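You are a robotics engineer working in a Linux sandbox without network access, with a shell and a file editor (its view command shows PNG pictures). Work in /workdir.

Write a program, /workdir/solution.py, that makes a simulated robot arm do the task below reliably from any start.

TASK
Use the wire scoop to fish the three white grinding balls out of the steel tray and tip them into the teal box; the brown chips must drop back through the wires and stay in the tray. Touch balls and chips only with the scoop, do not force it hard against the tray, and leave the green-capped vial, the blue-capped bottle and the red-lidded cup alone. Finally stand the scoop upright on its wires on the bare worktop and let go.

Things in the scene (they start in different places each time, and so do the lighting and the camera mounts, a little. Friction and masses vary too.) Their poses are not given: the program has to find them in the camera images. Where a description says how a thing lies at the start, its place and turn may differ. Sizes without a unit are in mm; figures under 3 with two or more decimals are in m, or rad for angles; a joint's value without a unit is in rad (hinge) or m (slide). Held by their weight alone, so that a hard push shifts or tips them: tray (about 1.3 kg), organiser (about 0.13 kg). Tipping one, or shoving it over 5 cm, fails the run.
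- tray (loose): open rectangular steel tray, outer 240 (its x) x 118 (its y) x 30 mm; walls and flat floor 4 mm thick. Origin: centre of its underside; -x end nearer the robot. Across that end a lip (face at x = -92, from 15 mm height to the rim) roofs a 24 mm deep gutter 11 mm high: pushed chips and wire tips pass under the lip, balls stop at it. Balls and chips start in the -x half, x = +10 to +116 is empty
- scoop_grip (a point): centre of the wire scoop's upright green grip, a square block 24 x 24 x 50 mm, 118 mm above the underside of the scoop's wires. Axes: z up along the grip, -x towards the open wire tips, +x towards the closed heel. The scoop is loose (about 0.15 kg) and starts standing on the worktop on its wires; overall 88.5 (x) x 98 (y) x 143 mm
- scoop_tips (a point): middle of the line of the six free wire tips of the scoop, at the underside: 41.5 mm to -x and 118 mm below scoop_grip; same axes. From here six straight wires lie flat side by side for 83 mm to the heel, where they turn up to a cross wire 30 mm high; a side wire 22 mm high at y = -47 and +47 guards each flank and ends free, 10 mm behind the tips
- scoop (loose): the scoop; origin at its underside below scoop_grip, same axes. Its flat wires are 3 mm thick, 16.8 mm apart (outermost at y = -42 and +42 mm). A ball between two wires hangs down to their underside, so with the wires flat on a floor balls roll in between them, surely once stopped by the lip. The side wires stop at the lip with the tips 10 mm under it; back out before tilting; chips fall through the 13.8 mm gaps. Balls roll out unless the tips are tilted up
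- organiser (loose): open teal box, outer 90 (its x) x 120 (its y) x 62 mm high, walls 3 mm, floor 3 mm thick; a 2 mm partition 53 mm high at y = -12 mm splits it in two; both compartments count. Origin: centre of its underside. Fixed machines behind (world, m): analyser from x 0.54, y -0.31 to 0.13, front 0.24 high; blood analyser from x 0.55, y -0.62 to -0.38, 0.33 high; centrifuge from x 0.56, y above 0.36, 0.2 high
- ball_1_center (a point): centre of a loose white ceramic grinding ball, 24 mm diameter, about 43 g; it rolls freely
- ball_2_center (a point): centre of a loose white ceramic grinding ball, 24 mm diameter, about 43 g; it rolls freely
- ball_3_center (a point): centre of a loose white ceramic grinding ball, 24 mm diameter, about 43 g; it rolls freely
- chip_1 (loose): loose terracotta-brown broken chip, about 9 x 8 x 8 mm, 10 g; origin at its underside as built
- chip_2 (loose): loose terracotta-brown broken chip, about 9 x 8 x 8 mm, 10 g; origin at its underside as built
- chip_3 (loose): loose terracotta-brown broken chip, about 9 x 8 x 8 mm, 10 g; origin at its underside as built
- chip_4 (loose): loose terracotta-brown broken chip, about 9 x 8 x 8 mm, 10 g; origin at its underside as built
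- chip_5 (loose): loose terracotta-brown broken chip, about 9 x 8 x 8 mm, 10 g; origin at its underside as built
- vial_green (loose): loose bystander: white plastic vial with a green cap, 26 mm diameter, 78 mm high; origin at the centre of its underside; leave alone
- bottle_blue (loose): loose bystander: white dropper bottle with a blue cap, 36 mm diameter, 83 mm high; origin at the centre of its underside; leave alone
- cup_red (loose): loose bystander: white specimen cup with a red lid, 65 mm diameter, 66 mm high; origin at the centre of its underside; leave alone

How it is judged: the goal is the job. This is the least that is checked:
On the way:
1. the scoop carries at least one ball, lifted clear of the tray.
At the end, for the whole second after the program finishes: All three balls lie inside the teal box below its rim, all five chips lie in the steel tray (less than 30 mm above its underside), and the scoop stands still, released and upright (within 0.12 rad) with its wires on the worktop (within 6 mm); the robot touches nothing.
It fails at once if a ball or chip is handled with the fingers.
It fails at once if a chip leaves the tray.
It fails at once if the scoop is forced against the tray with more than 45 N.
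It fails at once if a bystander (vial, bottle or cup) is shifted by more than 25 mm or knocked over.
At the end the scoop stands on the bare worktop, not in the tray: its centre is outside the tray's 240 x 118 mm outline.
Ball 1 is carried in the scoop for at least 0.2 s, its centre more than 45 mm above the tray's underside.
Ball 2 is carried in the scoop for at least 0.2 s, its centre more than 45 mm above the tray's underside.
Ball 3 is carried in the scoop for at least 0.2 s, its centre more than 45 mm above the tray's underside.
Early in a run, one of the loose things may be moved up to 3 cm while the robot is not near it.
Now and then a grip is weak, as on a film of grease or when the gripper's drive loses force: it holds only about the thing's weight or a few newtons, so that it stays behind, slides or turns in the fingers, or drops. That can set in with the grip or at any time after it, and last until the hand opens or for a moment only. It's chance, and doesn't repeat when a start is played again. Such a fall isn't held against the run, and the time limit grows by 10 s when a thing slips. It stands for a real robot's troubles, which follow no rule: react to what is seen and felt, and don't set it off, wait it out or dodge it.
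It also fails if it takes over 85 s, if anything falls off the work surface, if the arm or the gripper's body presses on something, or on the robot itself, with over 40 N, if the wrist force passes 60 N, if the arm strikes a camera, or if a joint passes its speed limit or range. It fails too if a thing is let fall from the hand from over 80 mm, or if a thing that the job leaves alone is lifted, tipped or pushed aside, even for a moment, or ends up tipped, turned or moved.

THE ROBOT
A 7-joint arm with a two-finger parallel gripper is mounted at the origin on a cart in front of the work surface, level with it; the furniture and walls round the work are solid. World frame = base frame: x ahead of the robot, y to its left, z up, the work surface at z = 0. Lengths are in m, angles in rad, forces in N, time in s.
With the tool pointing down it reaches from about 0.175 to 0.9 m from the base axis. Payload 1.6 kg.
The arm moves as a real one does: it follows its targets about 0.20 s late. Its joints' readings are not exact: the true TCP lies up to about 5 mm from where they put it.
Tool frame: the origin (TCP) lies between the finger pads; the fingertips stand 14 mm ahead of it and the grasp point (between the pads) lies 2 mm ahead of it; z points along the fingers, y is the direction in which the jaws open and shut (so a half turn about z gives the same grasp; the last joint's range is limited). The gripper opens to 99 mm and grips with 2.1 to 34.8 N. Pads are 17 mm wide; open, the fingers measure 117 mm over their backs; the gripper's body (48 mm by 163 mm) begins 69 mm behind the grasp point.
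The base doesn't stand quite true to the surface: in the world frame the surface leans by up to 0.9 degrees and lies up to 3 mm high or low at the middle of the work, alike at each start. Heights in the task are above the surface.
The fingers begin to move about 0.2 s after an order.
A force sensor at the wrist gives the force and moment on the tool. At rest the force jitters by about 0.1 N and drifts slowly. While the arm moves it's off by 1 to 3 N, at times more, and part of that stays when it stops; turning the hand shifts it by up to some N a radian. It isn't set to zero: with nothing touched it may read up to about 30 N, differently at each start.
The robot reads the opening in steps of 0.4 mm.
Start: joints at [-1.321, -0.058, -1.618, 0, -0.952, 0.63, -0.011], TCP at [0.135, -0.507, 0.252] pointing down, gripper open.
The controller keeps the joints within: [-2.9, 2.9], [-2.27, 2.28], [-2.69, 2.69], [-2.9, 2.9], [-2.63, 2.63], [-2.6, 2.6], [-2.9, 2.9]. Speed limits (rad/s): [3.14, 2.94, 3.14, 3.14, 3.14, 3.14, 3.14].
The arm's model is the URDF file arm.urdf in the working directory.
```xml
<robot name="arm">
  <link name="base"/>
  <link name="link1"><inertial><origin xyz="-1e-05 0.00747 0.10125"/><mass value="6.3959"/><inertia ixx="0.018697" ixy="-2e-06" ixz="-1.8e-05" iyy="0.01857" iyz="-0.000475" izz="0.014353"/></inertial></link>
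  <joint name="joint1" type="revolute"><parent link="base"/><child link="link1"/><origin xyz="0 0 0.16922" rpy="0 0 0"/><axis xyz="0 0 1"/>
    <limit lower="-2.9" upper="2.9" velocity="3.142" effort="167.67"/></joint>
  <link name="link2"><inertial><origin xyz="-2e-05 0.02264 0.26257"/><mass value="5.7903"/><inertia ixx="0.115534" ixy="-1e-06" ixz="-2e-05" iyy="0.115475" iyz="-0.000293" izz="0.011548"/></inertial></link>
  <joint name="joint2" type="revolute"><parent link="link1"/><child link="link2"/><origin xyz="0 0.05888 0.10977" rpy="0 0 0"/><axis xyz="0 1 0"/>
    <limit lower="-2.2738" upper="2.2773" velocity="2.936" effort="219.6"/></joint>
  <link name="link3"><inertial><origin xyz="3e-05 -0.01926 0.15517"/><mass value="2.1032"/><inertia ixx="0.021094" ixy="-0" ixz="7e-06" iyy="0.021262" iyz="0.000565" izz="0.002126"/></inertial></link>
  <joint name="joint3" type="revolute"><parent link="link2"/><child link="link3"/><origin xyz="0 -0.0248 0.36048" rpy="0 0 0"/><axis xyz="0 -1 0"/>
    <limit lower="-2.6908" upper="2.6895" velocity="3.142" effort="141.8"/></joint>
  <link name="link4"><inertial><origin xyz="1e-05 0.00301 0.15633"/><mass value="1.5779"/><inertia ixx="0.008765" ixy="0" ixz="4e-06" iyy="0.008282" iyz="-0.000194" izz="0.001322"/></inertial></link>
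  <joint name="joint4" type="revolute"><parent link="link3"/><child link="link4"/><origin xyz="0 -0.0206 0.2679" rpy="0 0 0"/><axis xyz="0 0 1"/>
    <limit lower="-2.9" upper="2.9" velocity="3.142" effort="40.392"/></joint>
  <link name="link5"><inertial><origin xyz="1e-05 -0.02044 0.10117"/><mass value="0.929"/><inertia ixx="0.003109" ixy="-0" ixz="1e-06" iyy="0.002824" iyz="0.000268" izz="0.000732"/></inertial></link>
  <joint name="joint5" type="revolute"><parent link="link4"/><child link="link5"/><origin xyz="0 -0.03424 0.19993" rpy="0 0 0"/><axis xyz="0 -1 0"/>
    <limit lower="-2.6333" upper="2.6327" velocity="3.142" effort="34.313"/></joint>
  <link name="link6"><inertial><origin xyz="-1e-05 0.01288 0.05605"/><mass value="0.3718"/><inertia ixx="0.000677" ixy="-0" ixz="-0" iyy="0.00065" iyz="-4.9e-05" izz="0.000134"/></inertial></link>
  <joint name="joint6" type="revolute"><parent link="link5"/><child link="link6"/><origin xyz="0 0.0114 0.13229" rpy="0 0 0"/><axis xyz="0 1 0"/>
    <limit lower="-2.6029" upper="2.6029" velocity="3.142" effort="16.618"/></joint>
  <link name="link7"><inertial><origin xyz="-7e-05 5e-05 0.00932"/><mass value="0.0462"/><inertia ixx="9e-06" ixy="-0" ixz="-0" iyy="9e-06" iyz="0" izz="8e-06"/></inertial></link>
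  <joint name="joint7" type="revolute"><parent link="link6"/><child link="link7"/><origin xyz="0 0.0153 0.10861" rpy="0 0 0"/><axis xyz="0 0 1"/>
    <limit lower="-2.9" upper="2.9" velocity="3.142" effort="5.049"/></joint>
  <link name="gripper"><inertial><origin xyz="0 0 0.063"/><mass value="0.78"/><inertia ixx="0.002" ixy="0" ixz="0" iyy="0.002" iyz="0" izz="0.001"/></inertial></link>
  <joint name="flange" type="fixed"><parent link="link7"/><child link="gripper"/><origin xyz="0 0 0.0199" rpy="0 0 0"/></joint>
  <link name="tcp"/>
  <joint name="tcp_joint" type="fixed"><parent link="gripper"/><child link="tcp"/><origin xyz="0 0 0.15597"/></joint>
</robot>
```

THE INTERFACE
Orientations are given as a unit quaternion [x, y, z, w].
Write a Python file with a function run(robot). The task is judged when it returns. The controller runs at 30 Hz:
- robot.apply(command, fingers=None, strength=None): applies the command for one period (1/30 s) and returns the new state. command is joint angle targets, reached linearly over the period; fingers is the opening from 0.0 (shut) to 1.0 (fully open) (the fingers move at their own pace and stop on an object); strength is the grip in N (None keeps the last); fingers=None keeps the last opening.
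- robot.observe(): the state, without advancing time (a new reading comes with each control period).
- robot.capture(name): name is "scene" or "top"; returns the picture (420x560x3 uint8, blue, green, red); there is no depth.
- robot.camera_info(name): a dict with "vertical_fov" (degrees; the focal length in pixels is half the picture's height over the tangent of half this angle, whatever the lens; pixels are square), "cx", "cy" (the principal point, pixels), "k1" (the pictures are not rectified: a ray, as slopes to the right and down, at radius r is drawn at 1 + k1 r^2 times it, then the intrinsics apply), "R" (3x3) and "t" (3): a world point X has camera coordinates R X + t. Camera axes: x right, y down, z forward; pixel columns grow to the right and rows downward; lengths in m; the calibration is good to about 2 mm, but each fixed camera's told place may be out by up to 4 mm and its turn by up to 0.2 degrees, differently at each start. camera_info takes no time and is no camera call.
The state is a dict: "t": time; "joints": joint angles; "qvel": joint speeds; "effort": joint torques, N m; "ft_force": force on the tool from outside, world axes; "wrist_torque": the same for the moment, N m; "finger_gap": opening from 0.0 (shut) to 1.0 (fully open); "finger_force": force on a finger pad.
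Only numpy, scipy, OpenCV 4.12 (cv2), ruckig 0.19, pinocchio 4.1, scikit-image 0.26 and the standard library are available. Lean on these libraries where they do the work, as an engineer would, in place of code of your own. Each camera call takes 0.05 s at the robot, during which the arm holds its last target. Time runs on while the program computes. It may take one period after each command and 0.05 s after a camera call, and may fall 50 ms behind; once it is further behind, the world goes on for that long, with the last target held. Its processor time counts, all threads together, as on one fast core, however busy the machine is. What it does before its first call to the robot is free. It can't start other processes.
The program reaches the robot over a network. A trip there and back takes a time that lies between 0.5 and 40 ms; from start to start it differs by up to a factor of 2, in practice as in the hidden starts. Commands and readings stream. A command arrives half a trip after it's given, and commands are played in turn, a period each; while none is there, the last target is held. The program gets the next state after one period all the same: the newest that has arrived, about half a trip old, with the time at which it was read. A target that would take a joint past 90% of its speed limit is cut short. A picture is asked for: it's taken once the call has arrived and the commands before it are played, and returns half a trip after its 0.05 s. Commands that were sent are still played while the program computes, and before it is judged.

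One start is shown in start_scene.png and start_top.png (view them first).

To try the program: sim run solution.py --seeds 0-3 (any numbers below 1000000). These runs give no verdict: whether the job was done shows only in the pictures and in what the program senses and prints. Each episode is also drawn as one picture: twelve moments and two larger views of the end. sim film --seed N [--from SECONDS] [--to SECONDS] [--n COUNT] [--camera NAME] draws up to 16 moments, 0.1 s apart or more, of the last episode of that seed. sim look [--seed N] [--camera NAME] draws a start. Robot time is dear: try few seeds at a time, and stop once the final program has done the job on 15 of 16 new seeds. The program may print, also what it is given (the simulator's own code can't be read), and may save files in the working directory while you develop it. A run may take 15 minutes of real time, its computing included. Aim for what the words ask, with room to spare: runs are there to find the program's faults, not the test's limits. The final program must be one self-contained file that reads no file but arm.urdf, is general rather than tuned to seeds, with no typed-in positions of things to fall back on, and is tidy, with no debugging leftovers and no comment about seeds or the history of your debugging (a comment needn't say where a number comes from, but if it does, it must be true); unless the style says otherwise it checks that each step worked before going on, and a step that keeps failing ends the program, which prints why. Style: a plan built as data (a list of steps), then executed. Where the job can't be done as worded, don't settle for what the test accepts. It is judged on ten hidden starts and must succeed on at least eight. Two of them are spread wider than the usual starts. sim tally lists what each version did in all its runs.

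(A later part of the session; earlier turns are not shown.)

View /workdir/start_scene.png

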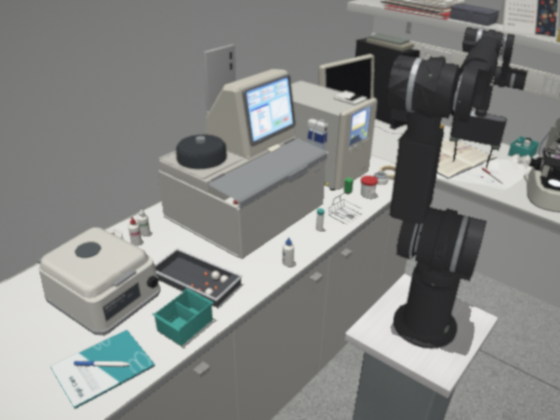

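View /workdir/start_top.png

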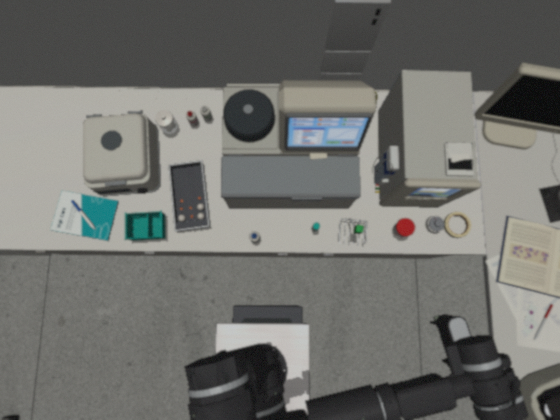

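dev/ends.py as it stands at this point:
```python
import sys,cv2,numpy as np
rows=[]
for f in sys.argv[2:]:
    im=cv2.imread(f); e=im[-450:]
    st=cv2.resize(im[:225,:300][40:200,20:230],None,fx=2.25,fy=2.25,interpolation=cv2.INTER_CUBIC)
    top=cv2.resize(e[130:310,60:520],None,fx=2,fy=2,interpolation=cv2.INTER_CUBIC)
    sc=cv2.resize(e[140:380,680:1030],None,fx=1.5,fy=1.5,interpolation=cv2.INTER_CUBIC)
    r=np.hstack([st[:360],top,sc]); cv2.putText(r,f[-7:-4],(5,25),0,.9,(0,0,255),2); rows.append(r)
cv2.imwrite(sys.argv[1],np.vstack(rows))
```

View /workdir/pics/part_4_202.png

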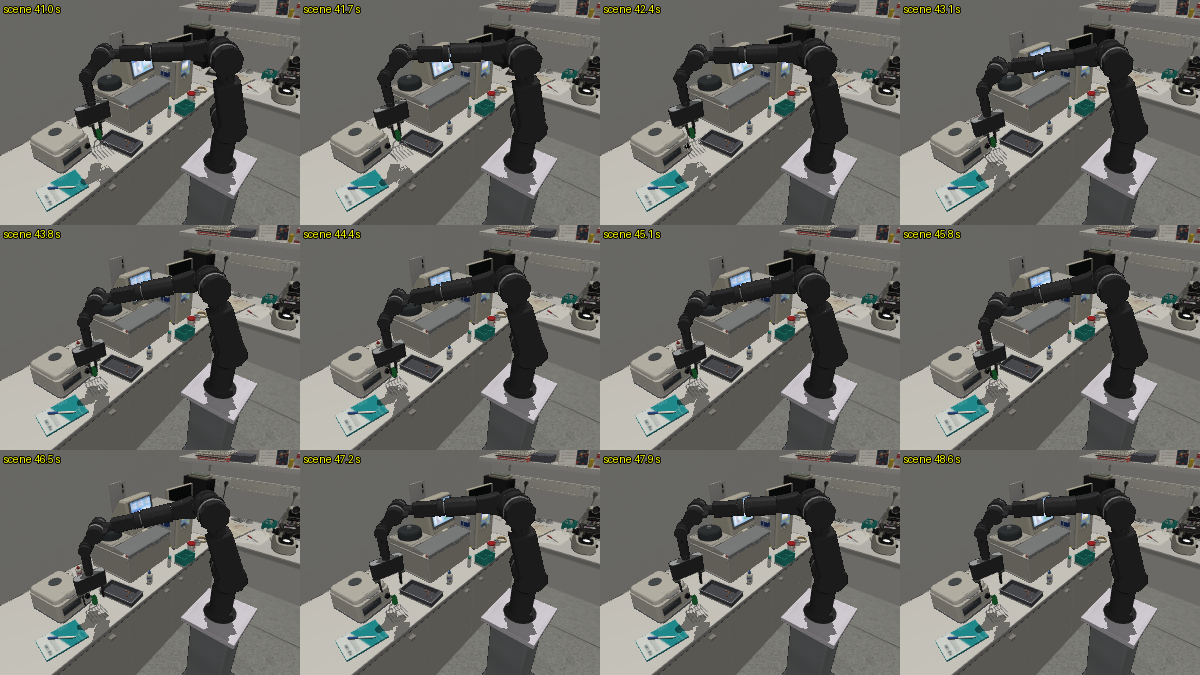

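```bash
cd /workdir; sim look --seed 202 --camera scene; sim film --seed 202 --from 45.4 --to 48.6 --n 4 --camera scene; ls -t pics | head -3
```

```text
picture: /workdir/pics/look_2.png
picture: /workdir/pics/part_5_202.png
part_5_202.png
look_2.png
part_4_202.png
```

```bash
cd /workdir; python3 - <<'E'
import cv2,numpy as np
a=cv2.imread('pics/look_2.png');b=cv2.imread('pics/film_77_202.png')[-450:,600:];print(a.shape,b.shape)
a=cv2.resize(a,(600,450),interpolation=cv2.INTER_CUBIC)
c=[cv2.resize(x[250:370,120:260],None,fx=6,fy=6,interpolation=cv2.INTER_CUBIC) for x in (a,b)]
cv2.imwrite('/tmp/e.png',np.hstack(c))
E
```

View /tmp/e.png

```text
(420, 560, 3) (450, 600, 3)
```

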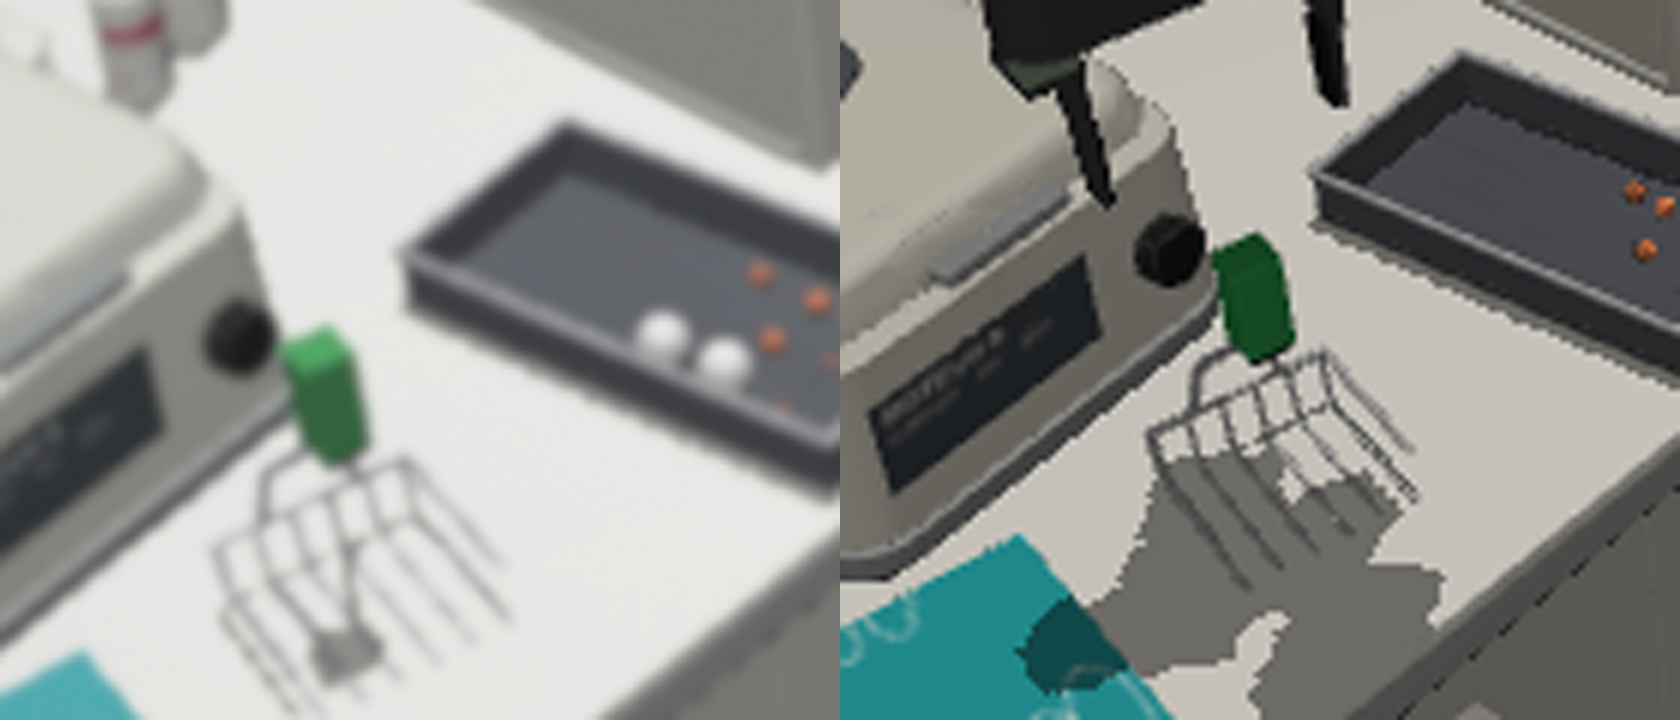

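```bash
cd /workdir; sim run solution.py --seeds 204-207 | tee /tmp/o.txt | grep -v drawn; python3 dev/ends.py /tmp/e.png $(grep -o '/workdir/pics/.*png' /tmp/o.txt)
```

View /tmp/e.png

```text
seed 204: ran (50.2 s, 1.38 s of it while the program computed)
  peaks (forces smoothed over 0.04 s; joint_speed as a share of its limit): {'wrist_N': 10.97, 'joint_speed': 0.53}
  printed:
    48.8 s, done: 3 balls in the box, scoop parked.
seed 205: ran (54.84 s, 1.35 s of it while the program computed)
  peaks (forces smoothed over 0.04 s; joint_speed as a share of its limit): {'wrist_N': 16.79, 'joint_speed': 0.62}
  printed:
    11.7 s, carry it to the tray: the fingers have given way
    53.5 s, done: 3 balls in the box, scoop parked.
seed 206: ran (48.83 s, 1.26 s of it while the program computed)
  peaks (forces smoothed over 0.04 s; joint_speed as a share of its limit): {'wrist_N': 10.51, 'joint_speed': 0.63}
  printed:
    47.5 s, done: 3 balls in the box, scoop parked.
seed 207: ran (48.53 s, 1.41 s of it while the program computed)
  peaks (forces smoothed over 0.04 s; joint_speed as a share of its limit): {'wrist_N': 10.5, 'joint_speed': 0.63}
  printed:
    47.2 s, done: 3 balls in the box, scoop parked.
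4 run
```

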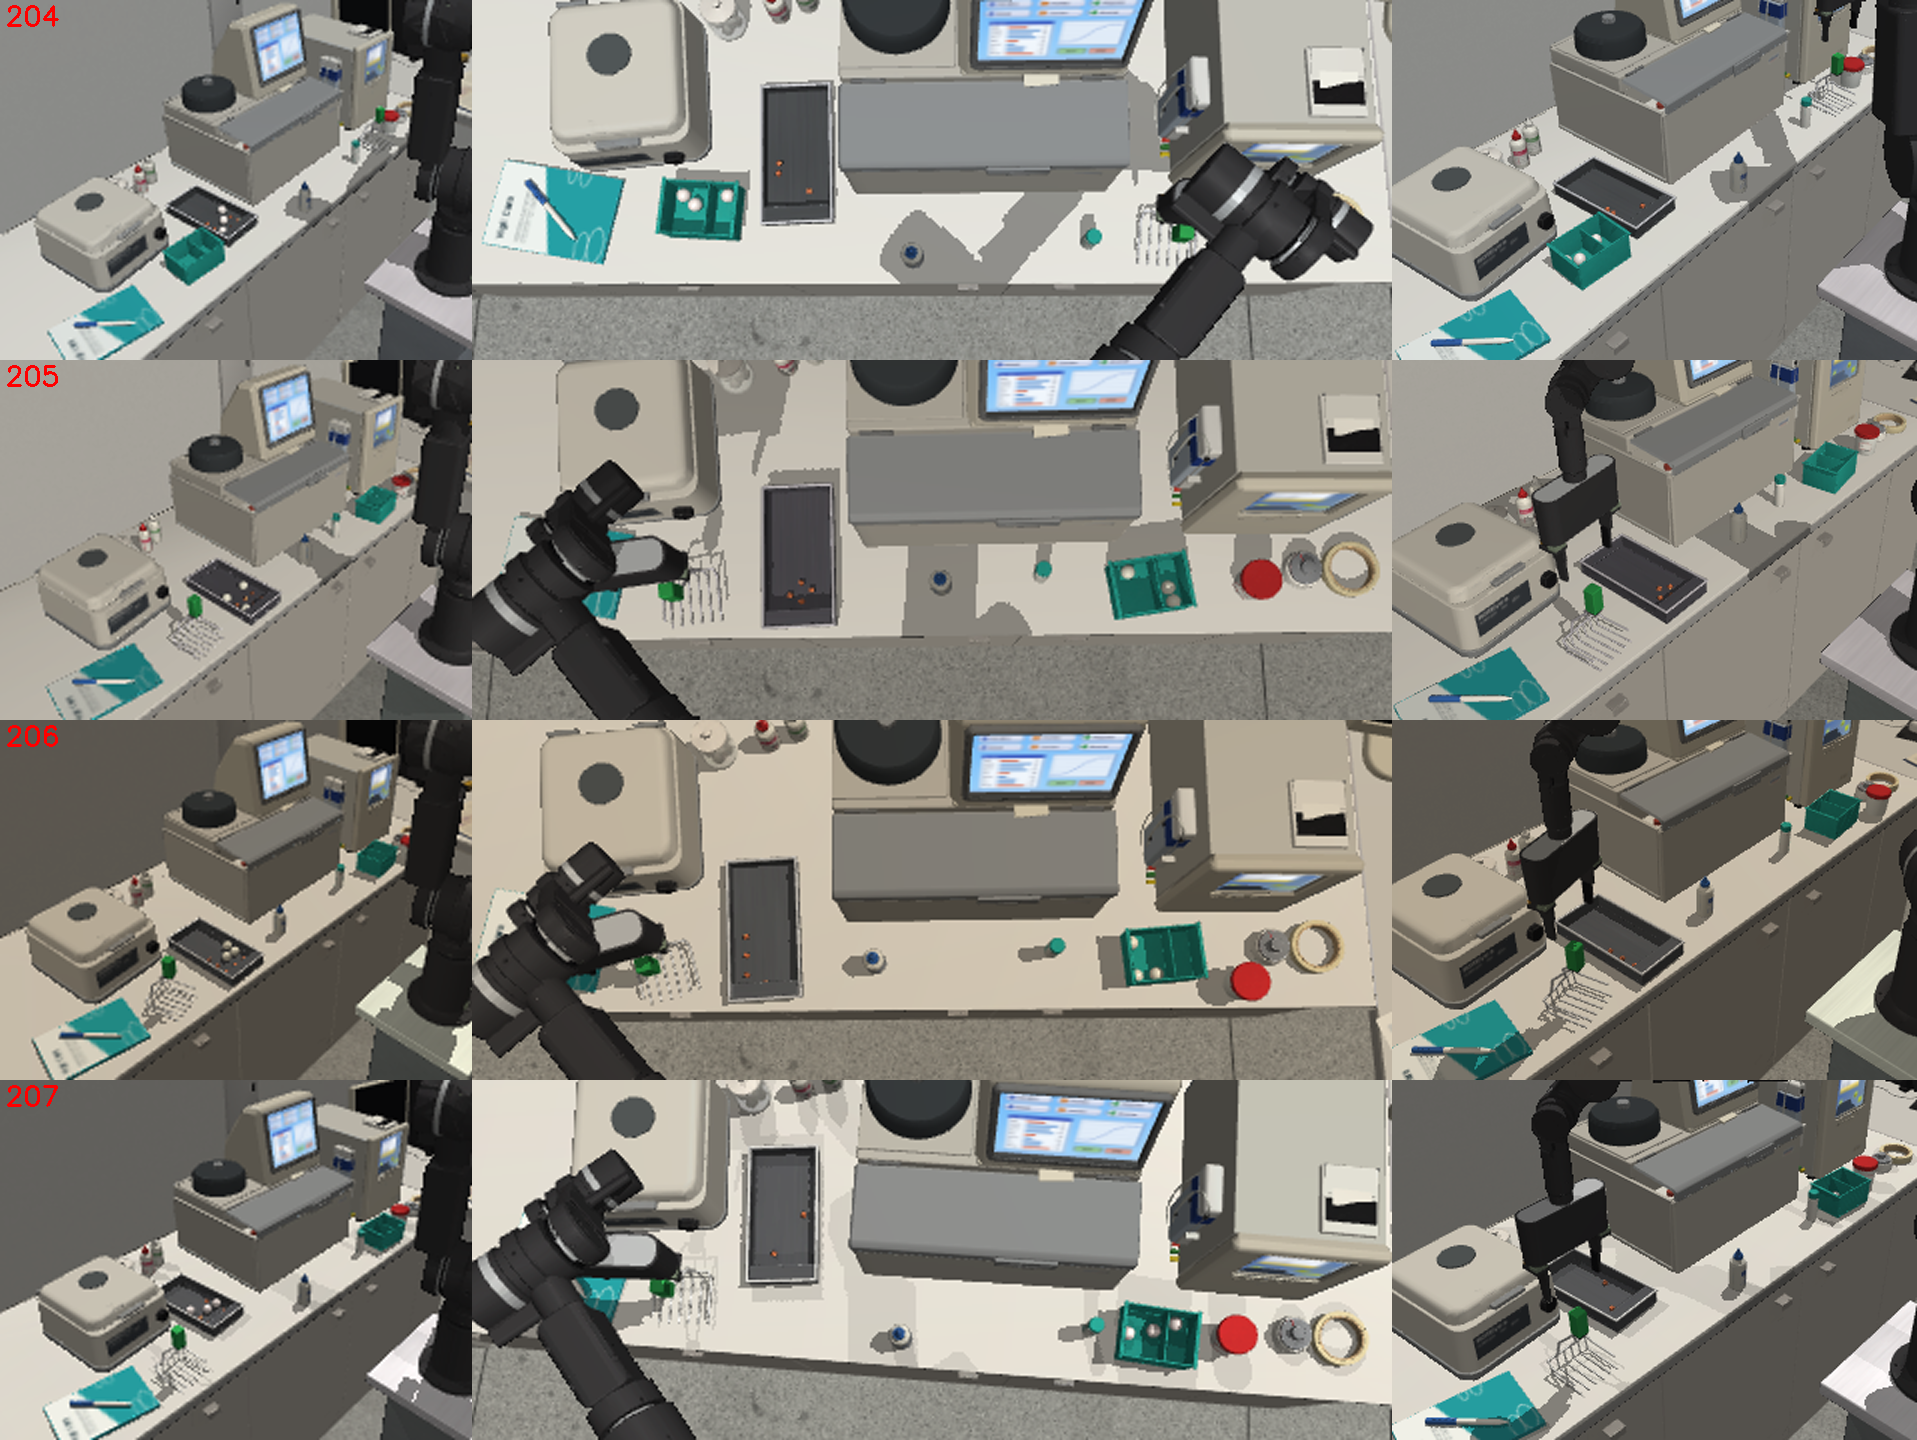

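```bash
cd /workdir; sim run solution.py --seeds 208-211 | tee /tmp/o.txt | grep -v drawn; python3 dev/ends.py /tmp/e.png $(grep -o '/workdir/pics/.*png' /tmp/o.txt)
```

View /tmp/e.png

```text
seed 208: ran (48.66 s, 1.27 s of it while the program computed)
  peaks (forces smoothed over 0.04 s; joint_speed as a share of its limit): {'wrist_N': 11.64, 'joint_speed': 0.62}
  printed:
    47.3 s, done: 3 balls in the box, scoop parked.
seed 209: ran (48.73 s, 1.47 s of it while the program computed)
  peaks (forces smoothed over 0.04 s; joint_speed as a share of its limit): {'wrist_N': 10.47, 'joint_speed': 0.54}
  printed:
    47.4 s, done: 3 balls in the box, scoop parked.
seed 210: ran (49.91 s, 1.3 s of it while the program computed)
  peaks (forces smoothed over 0.04 s; joint_speed as a share of its limit): {'wrist_N': 9.48, 'joint_speed': 0.62}
  printed:
    48.5 s, done: 3 balls in the box, scoop parked.
seed 211: ran (47.7 s, 1.27 s of it while the program computed)
  peaks (forces smoothed over 0.04 s; joint_speed as a share of its limit): {'wrist_N': 12.18, 'joint_speed': 0.54}
  printed:
    46.3 s, done: 3 balls in the box, scoop parked.
4 run
```

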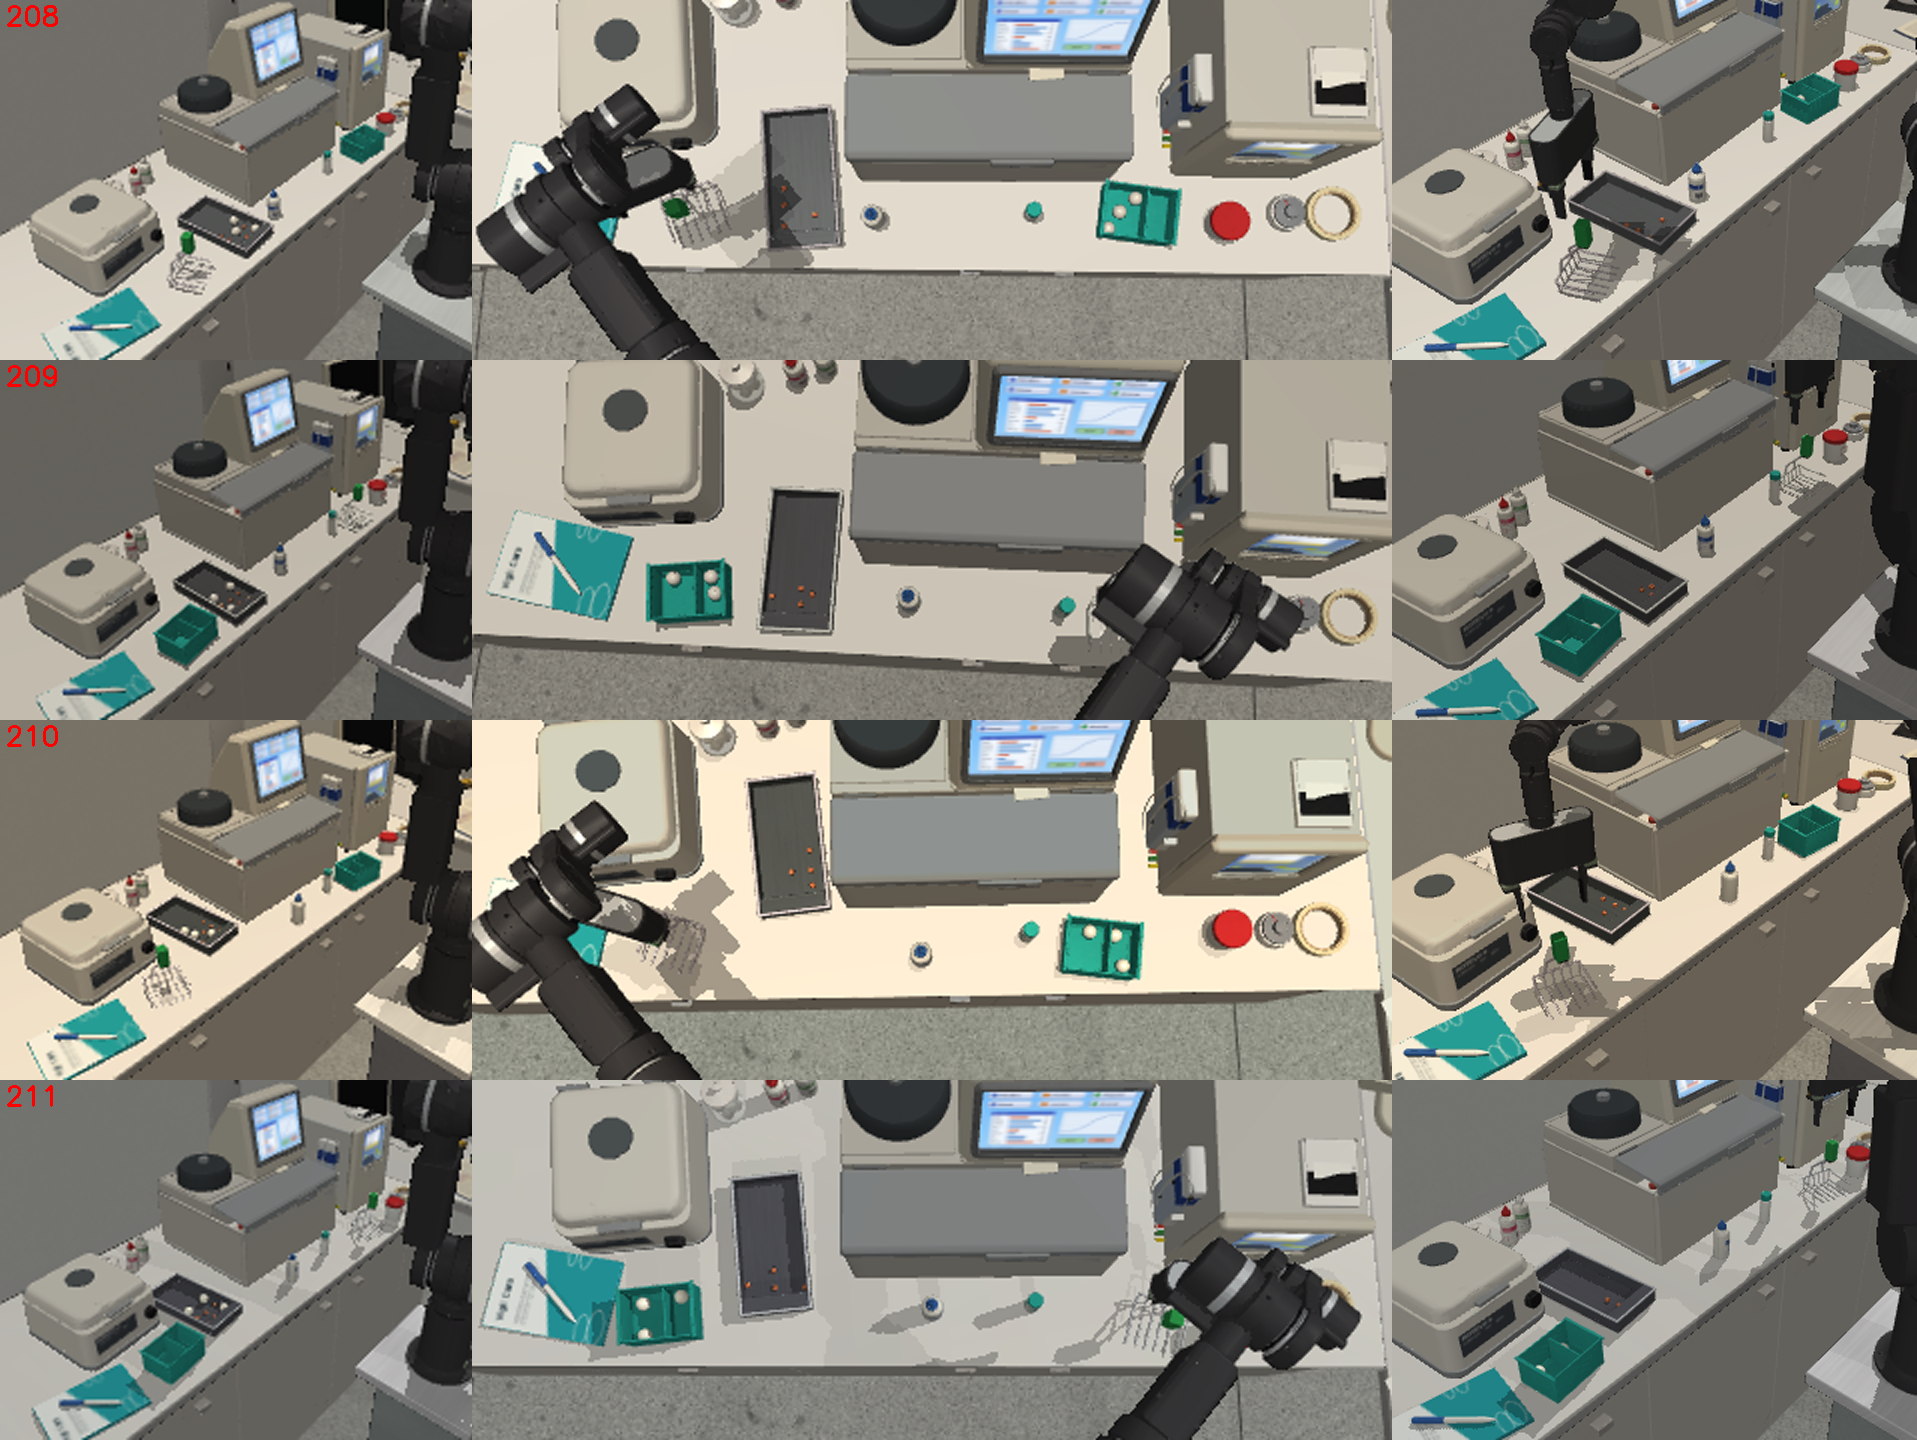

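```bash
cd /workdir; sim run solution.py --seeds 212-215 | tee /tmp/o.txt | grep -v drawn; python3 dev/ends.py /tmp/e.png $(grep -o '/workdir/pics/.*png' /tmp/o.txt); sim tally | tail -40; md5sum solution.py
```

View /tmp/e.png

```text
seed 212: ran (48.18 s, 1.51 s of it while the program computed)
  peaks (forces smoothed over 0.04 s; joint_speed as a share of its limit): {'wrist_N': 10.26, 'joint_speed': 0.52}
  printed:
    46.8 s, done: 3 balls in the box, scoop parked.
seed 213: ran (48.39 s, 1.16 s of it while the program computed)
  peaks (forces smoothed over 0.04 s; joint_speed as a share of its limit): {'wrist_N': 9.48, 'joint_speed': 0.62}
  printed:
    47.0 s, done: 3 balls in the box, scoop parked.
seed 214: ran (69.76 s, 1.49 s of it while the program computed)
  peaks (forces smoothed over 0.04 s; joint_speed as a share of its limit): {'wrist_N': 11.68, 'joint_speed': 0.63}
  printed:
    19.2 s, feel for the floor: the scoop met the floor too early to be held level
    33.1 s, sweep to the lip: the lip was not felt
    68.4 s, done: 3 balls in the box, scoop parked.
seed 215: ran (25.39 s, 1.24 s of it while the program computed)
  peaks (forces smoothed over 0.04 s; joint_speed as a share of its limit): {'wrist_N': 12.95, 'joint_speed': 0.32}
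  printed:
    18.4 s, draw the tray away from the analyser: the tray is still too near the analyser
    23.9 s, draw the tray away from the analyser: the tray is still too near the analyser
    Stopped: could not draw the tray away from the analyser.
4 run
version 1, dev/cap.py: 13 runs, on seeds 0-11,16; peak wrist force 0 N, highest fall 0 mm, largest shift of a thing to be left alone 0 mm
version 2, dev/exp.py: 2 runs, on seeds 0-1; peak wrist force 5 N, highest fall 63 mm, largest shift of a thing to be left alone 0 mm
version 3, dev/traced.py: 4 runs, on seeds 0,2,5,11; peak wrist force 18 N, highest fall 78 mm, largest shift of a thing to be left alone 0 mm
version 4, dev/traced.py: 4 runs, on seeds 5,11-13; peak wrist force 15 N, highest fall 74 mm, largest shift of a thing to be left alone 0 mm
version 5, dev/traced.py: 8 runs, on seeds 14-21; peak wrist force 72 N, highest fall 76 mm, largest shift of a thing to be left alone 0 mm
version 6, dev/traced.py: 1 runs, on seeds 16; peak wrist force 1 N, highest fall 0 mm, largest shift of a thing to be left alone 0 mm
version 7, dev/cap.py: 28 runs, on seeds 100-127; peak wrist force 0 N, highest fall 0 mm, largest shift of a thing to be left alone 0 mm
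version 8, dev/traced.py: 4 runs, on seeds 16,20,106,113; peak wrist force 11 N, highest fall 68 mm, largest shift of a thing to be left alone 0 mm
version 9, dev/traced.py: 4 runs, on seeds 16,20,22-23; peak wrist force 13 N, highest fall 70 mm, largest shift of a thing to be left alone 0 mm
version 10, dev/traced.py: 4 runs, on seeds 0-1,3-4; peak wrist force 25 N, highest fall 89 mm, largest shift of a thing to be left alone 0 mm
version 11, dev/traced.py: 1 runs, on seeds 4; peak wrist force 11 N, highest fall 41 mm, largest shift of a thing to be left alone 0 mm
version 12, solution.py as it stands: 16 runs, on seeds 200-215; peak wrist force 17 N, highest fall 77 mm, largest shift of a thing to be left alone 0 mm
c9385eb7fa52bf9940ca5e8c8348de6b  solution.py
```

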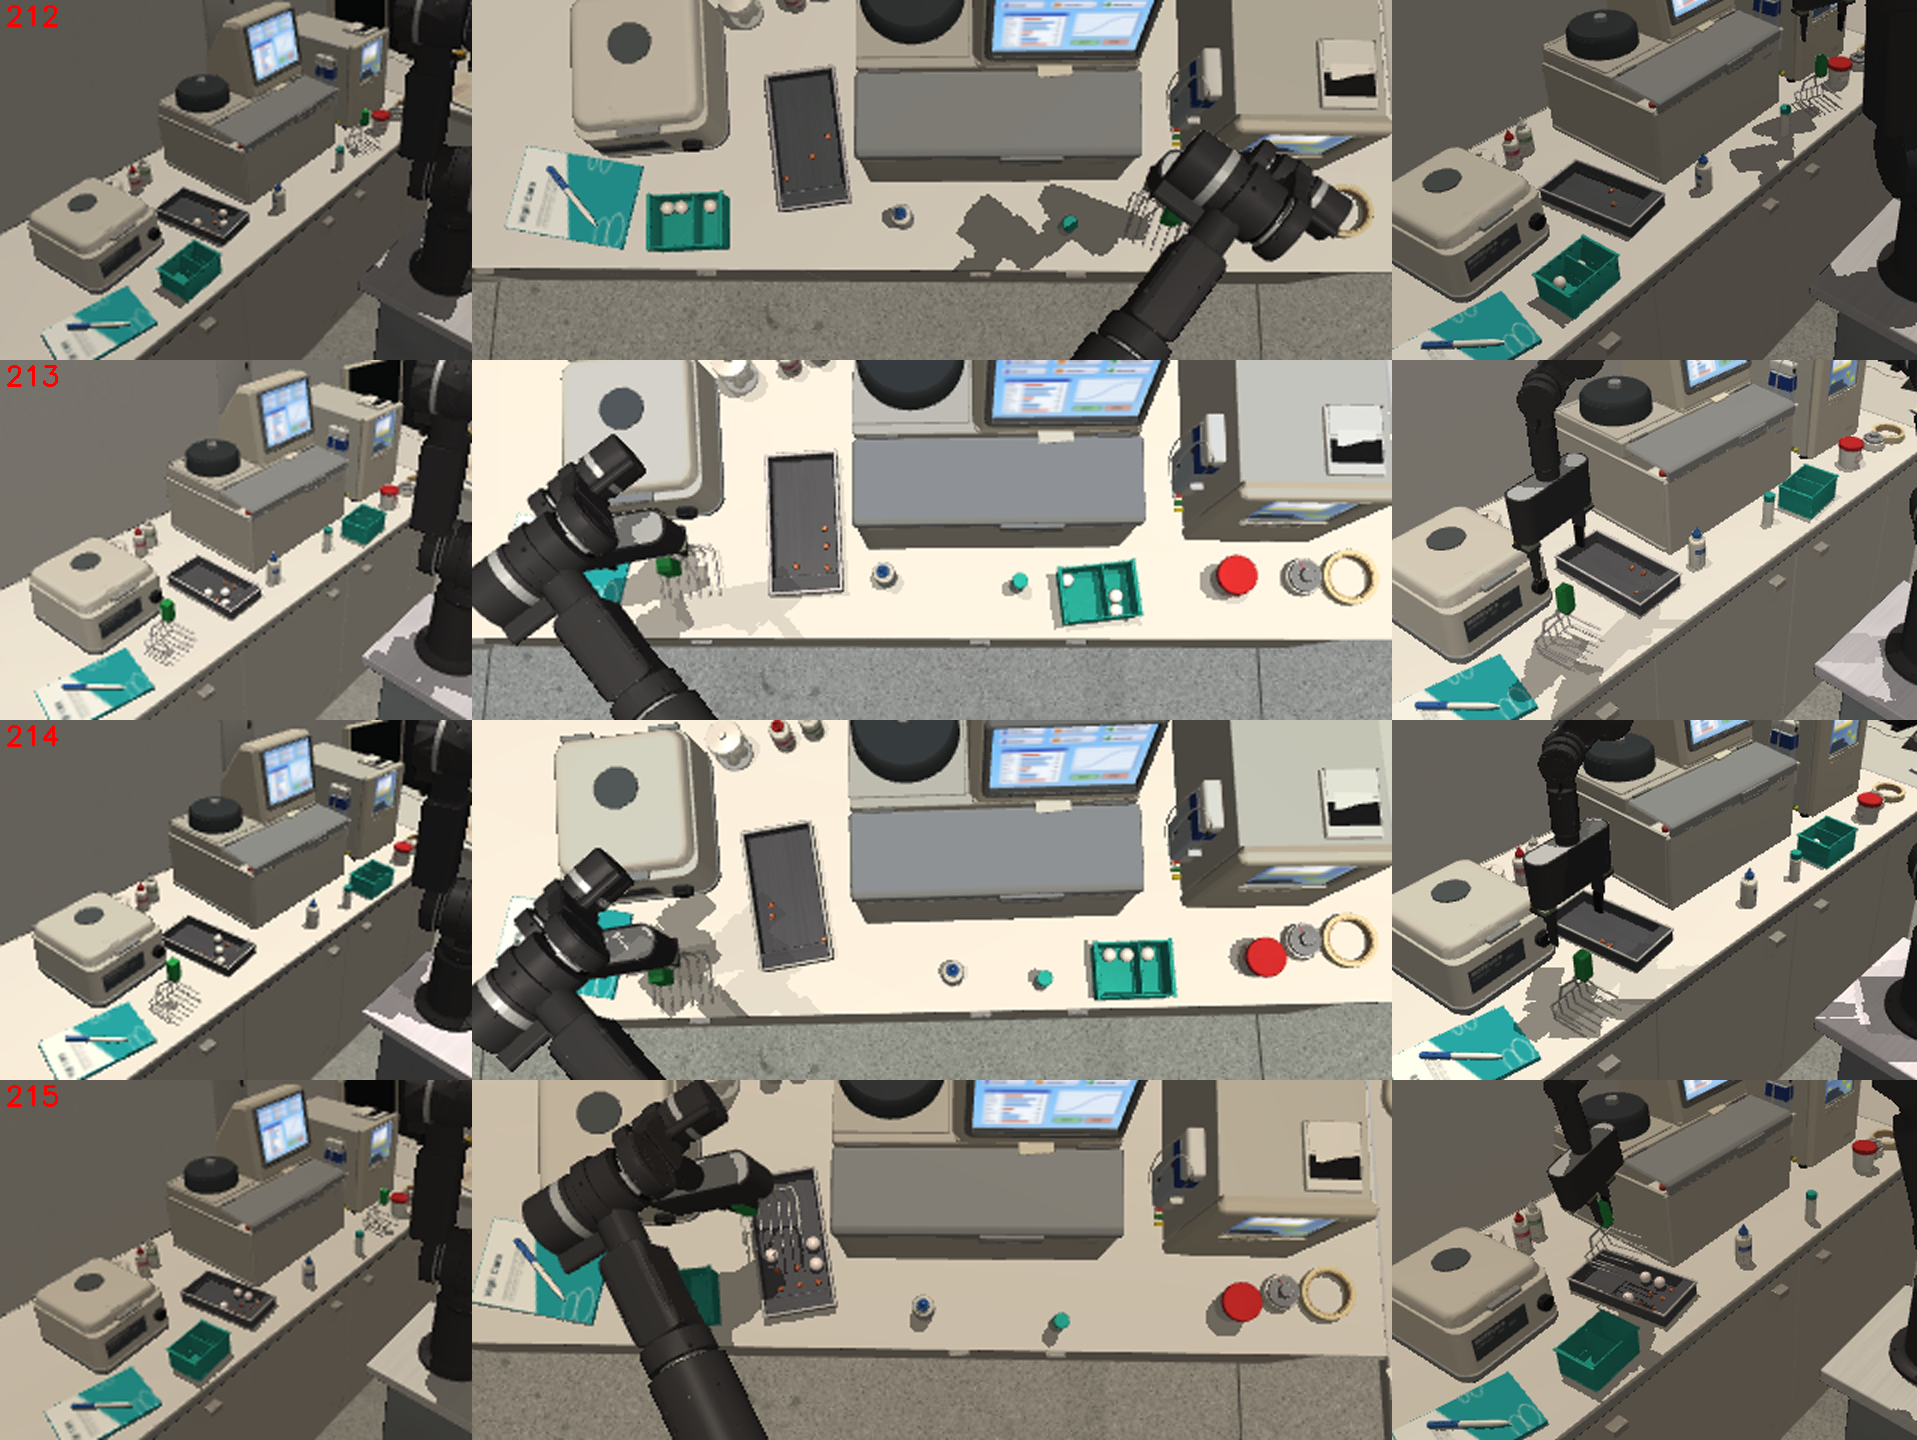

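```bash
cd /workdir; sim film --seed 215 --from 12 --to 24 --n 16 --camera top | tee /tmp/o.txt; python3 - <<'E'
import cv2,numpy as np,re
f=re.search(r'/workdir\S+png',open('/tmp/o.txt').read()).group()
im=cv2.imread(f);print(im.shape)
h,w=im.shape[0]//4,im.shape[1]//4
t=[cv2.resize(im[r*h:(r+1)*h,c*w:(c+1)*w][65:145,65:155],None,fx=5,fy=5,interpolation=cv2.INTER_CUBIC) for r in range(4) for c in range(4)]
for i,x in enumerate(t):cv2.putText(x,f'{12+i*.8:.1f}',(5,25),0,.9,(0,0,255),2)
cv2.imwrite('/tmp/e.png',np.vstack([np.hstack(t[i*4:i*4+4]) for i in range(4)]))
E
```

View /tmp/e.png

```text
picture: /workdir/pics/part_6_215.png
(900, 1200, 3)
```

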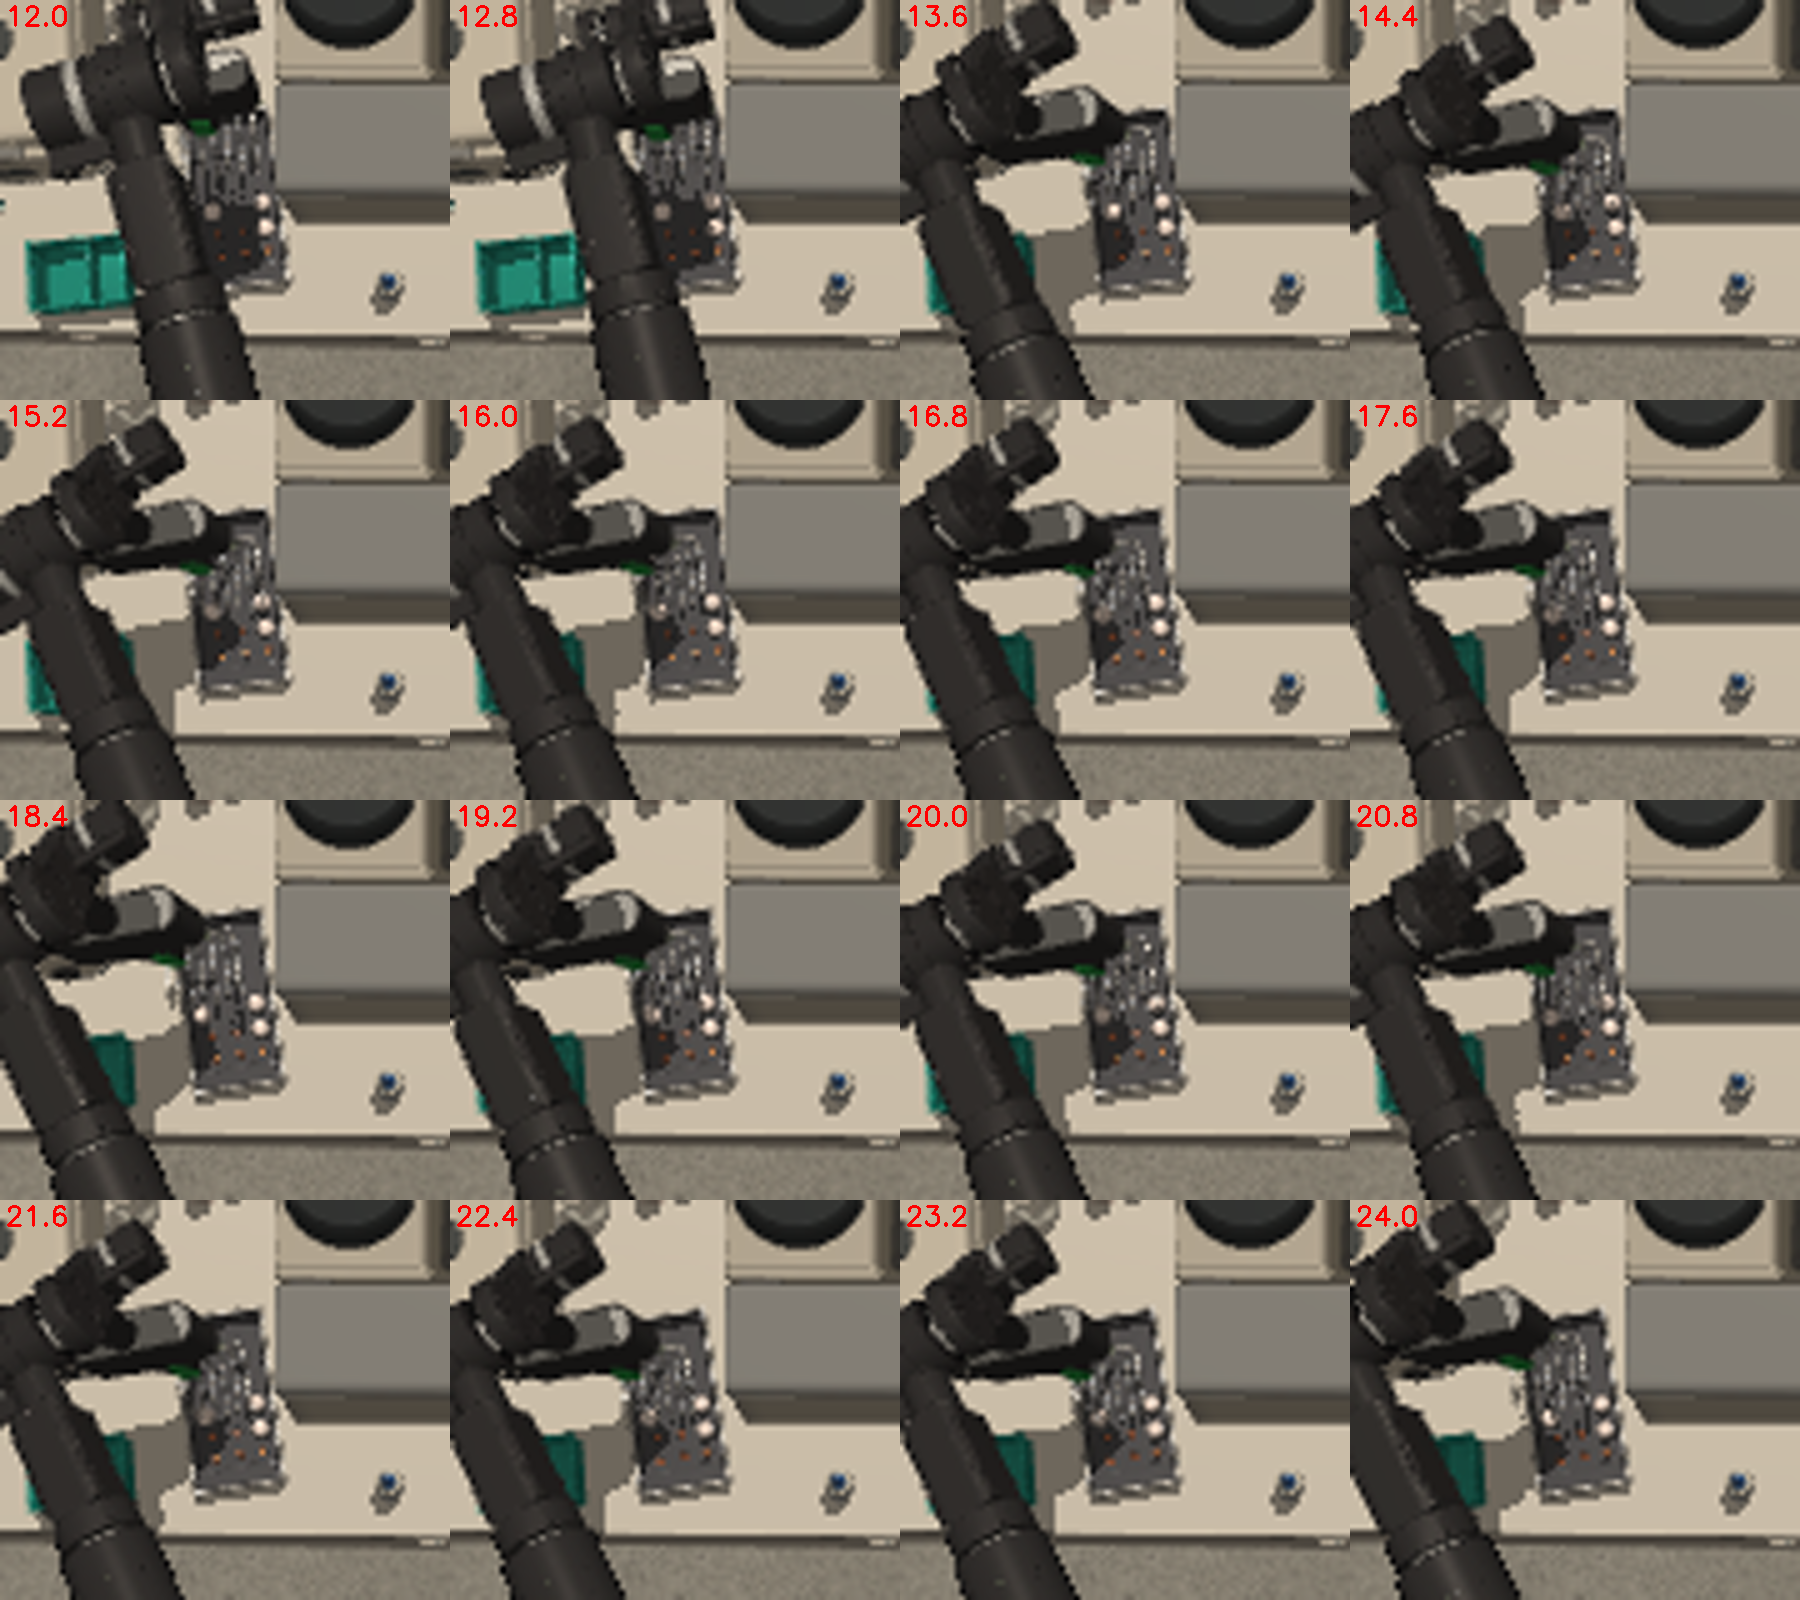

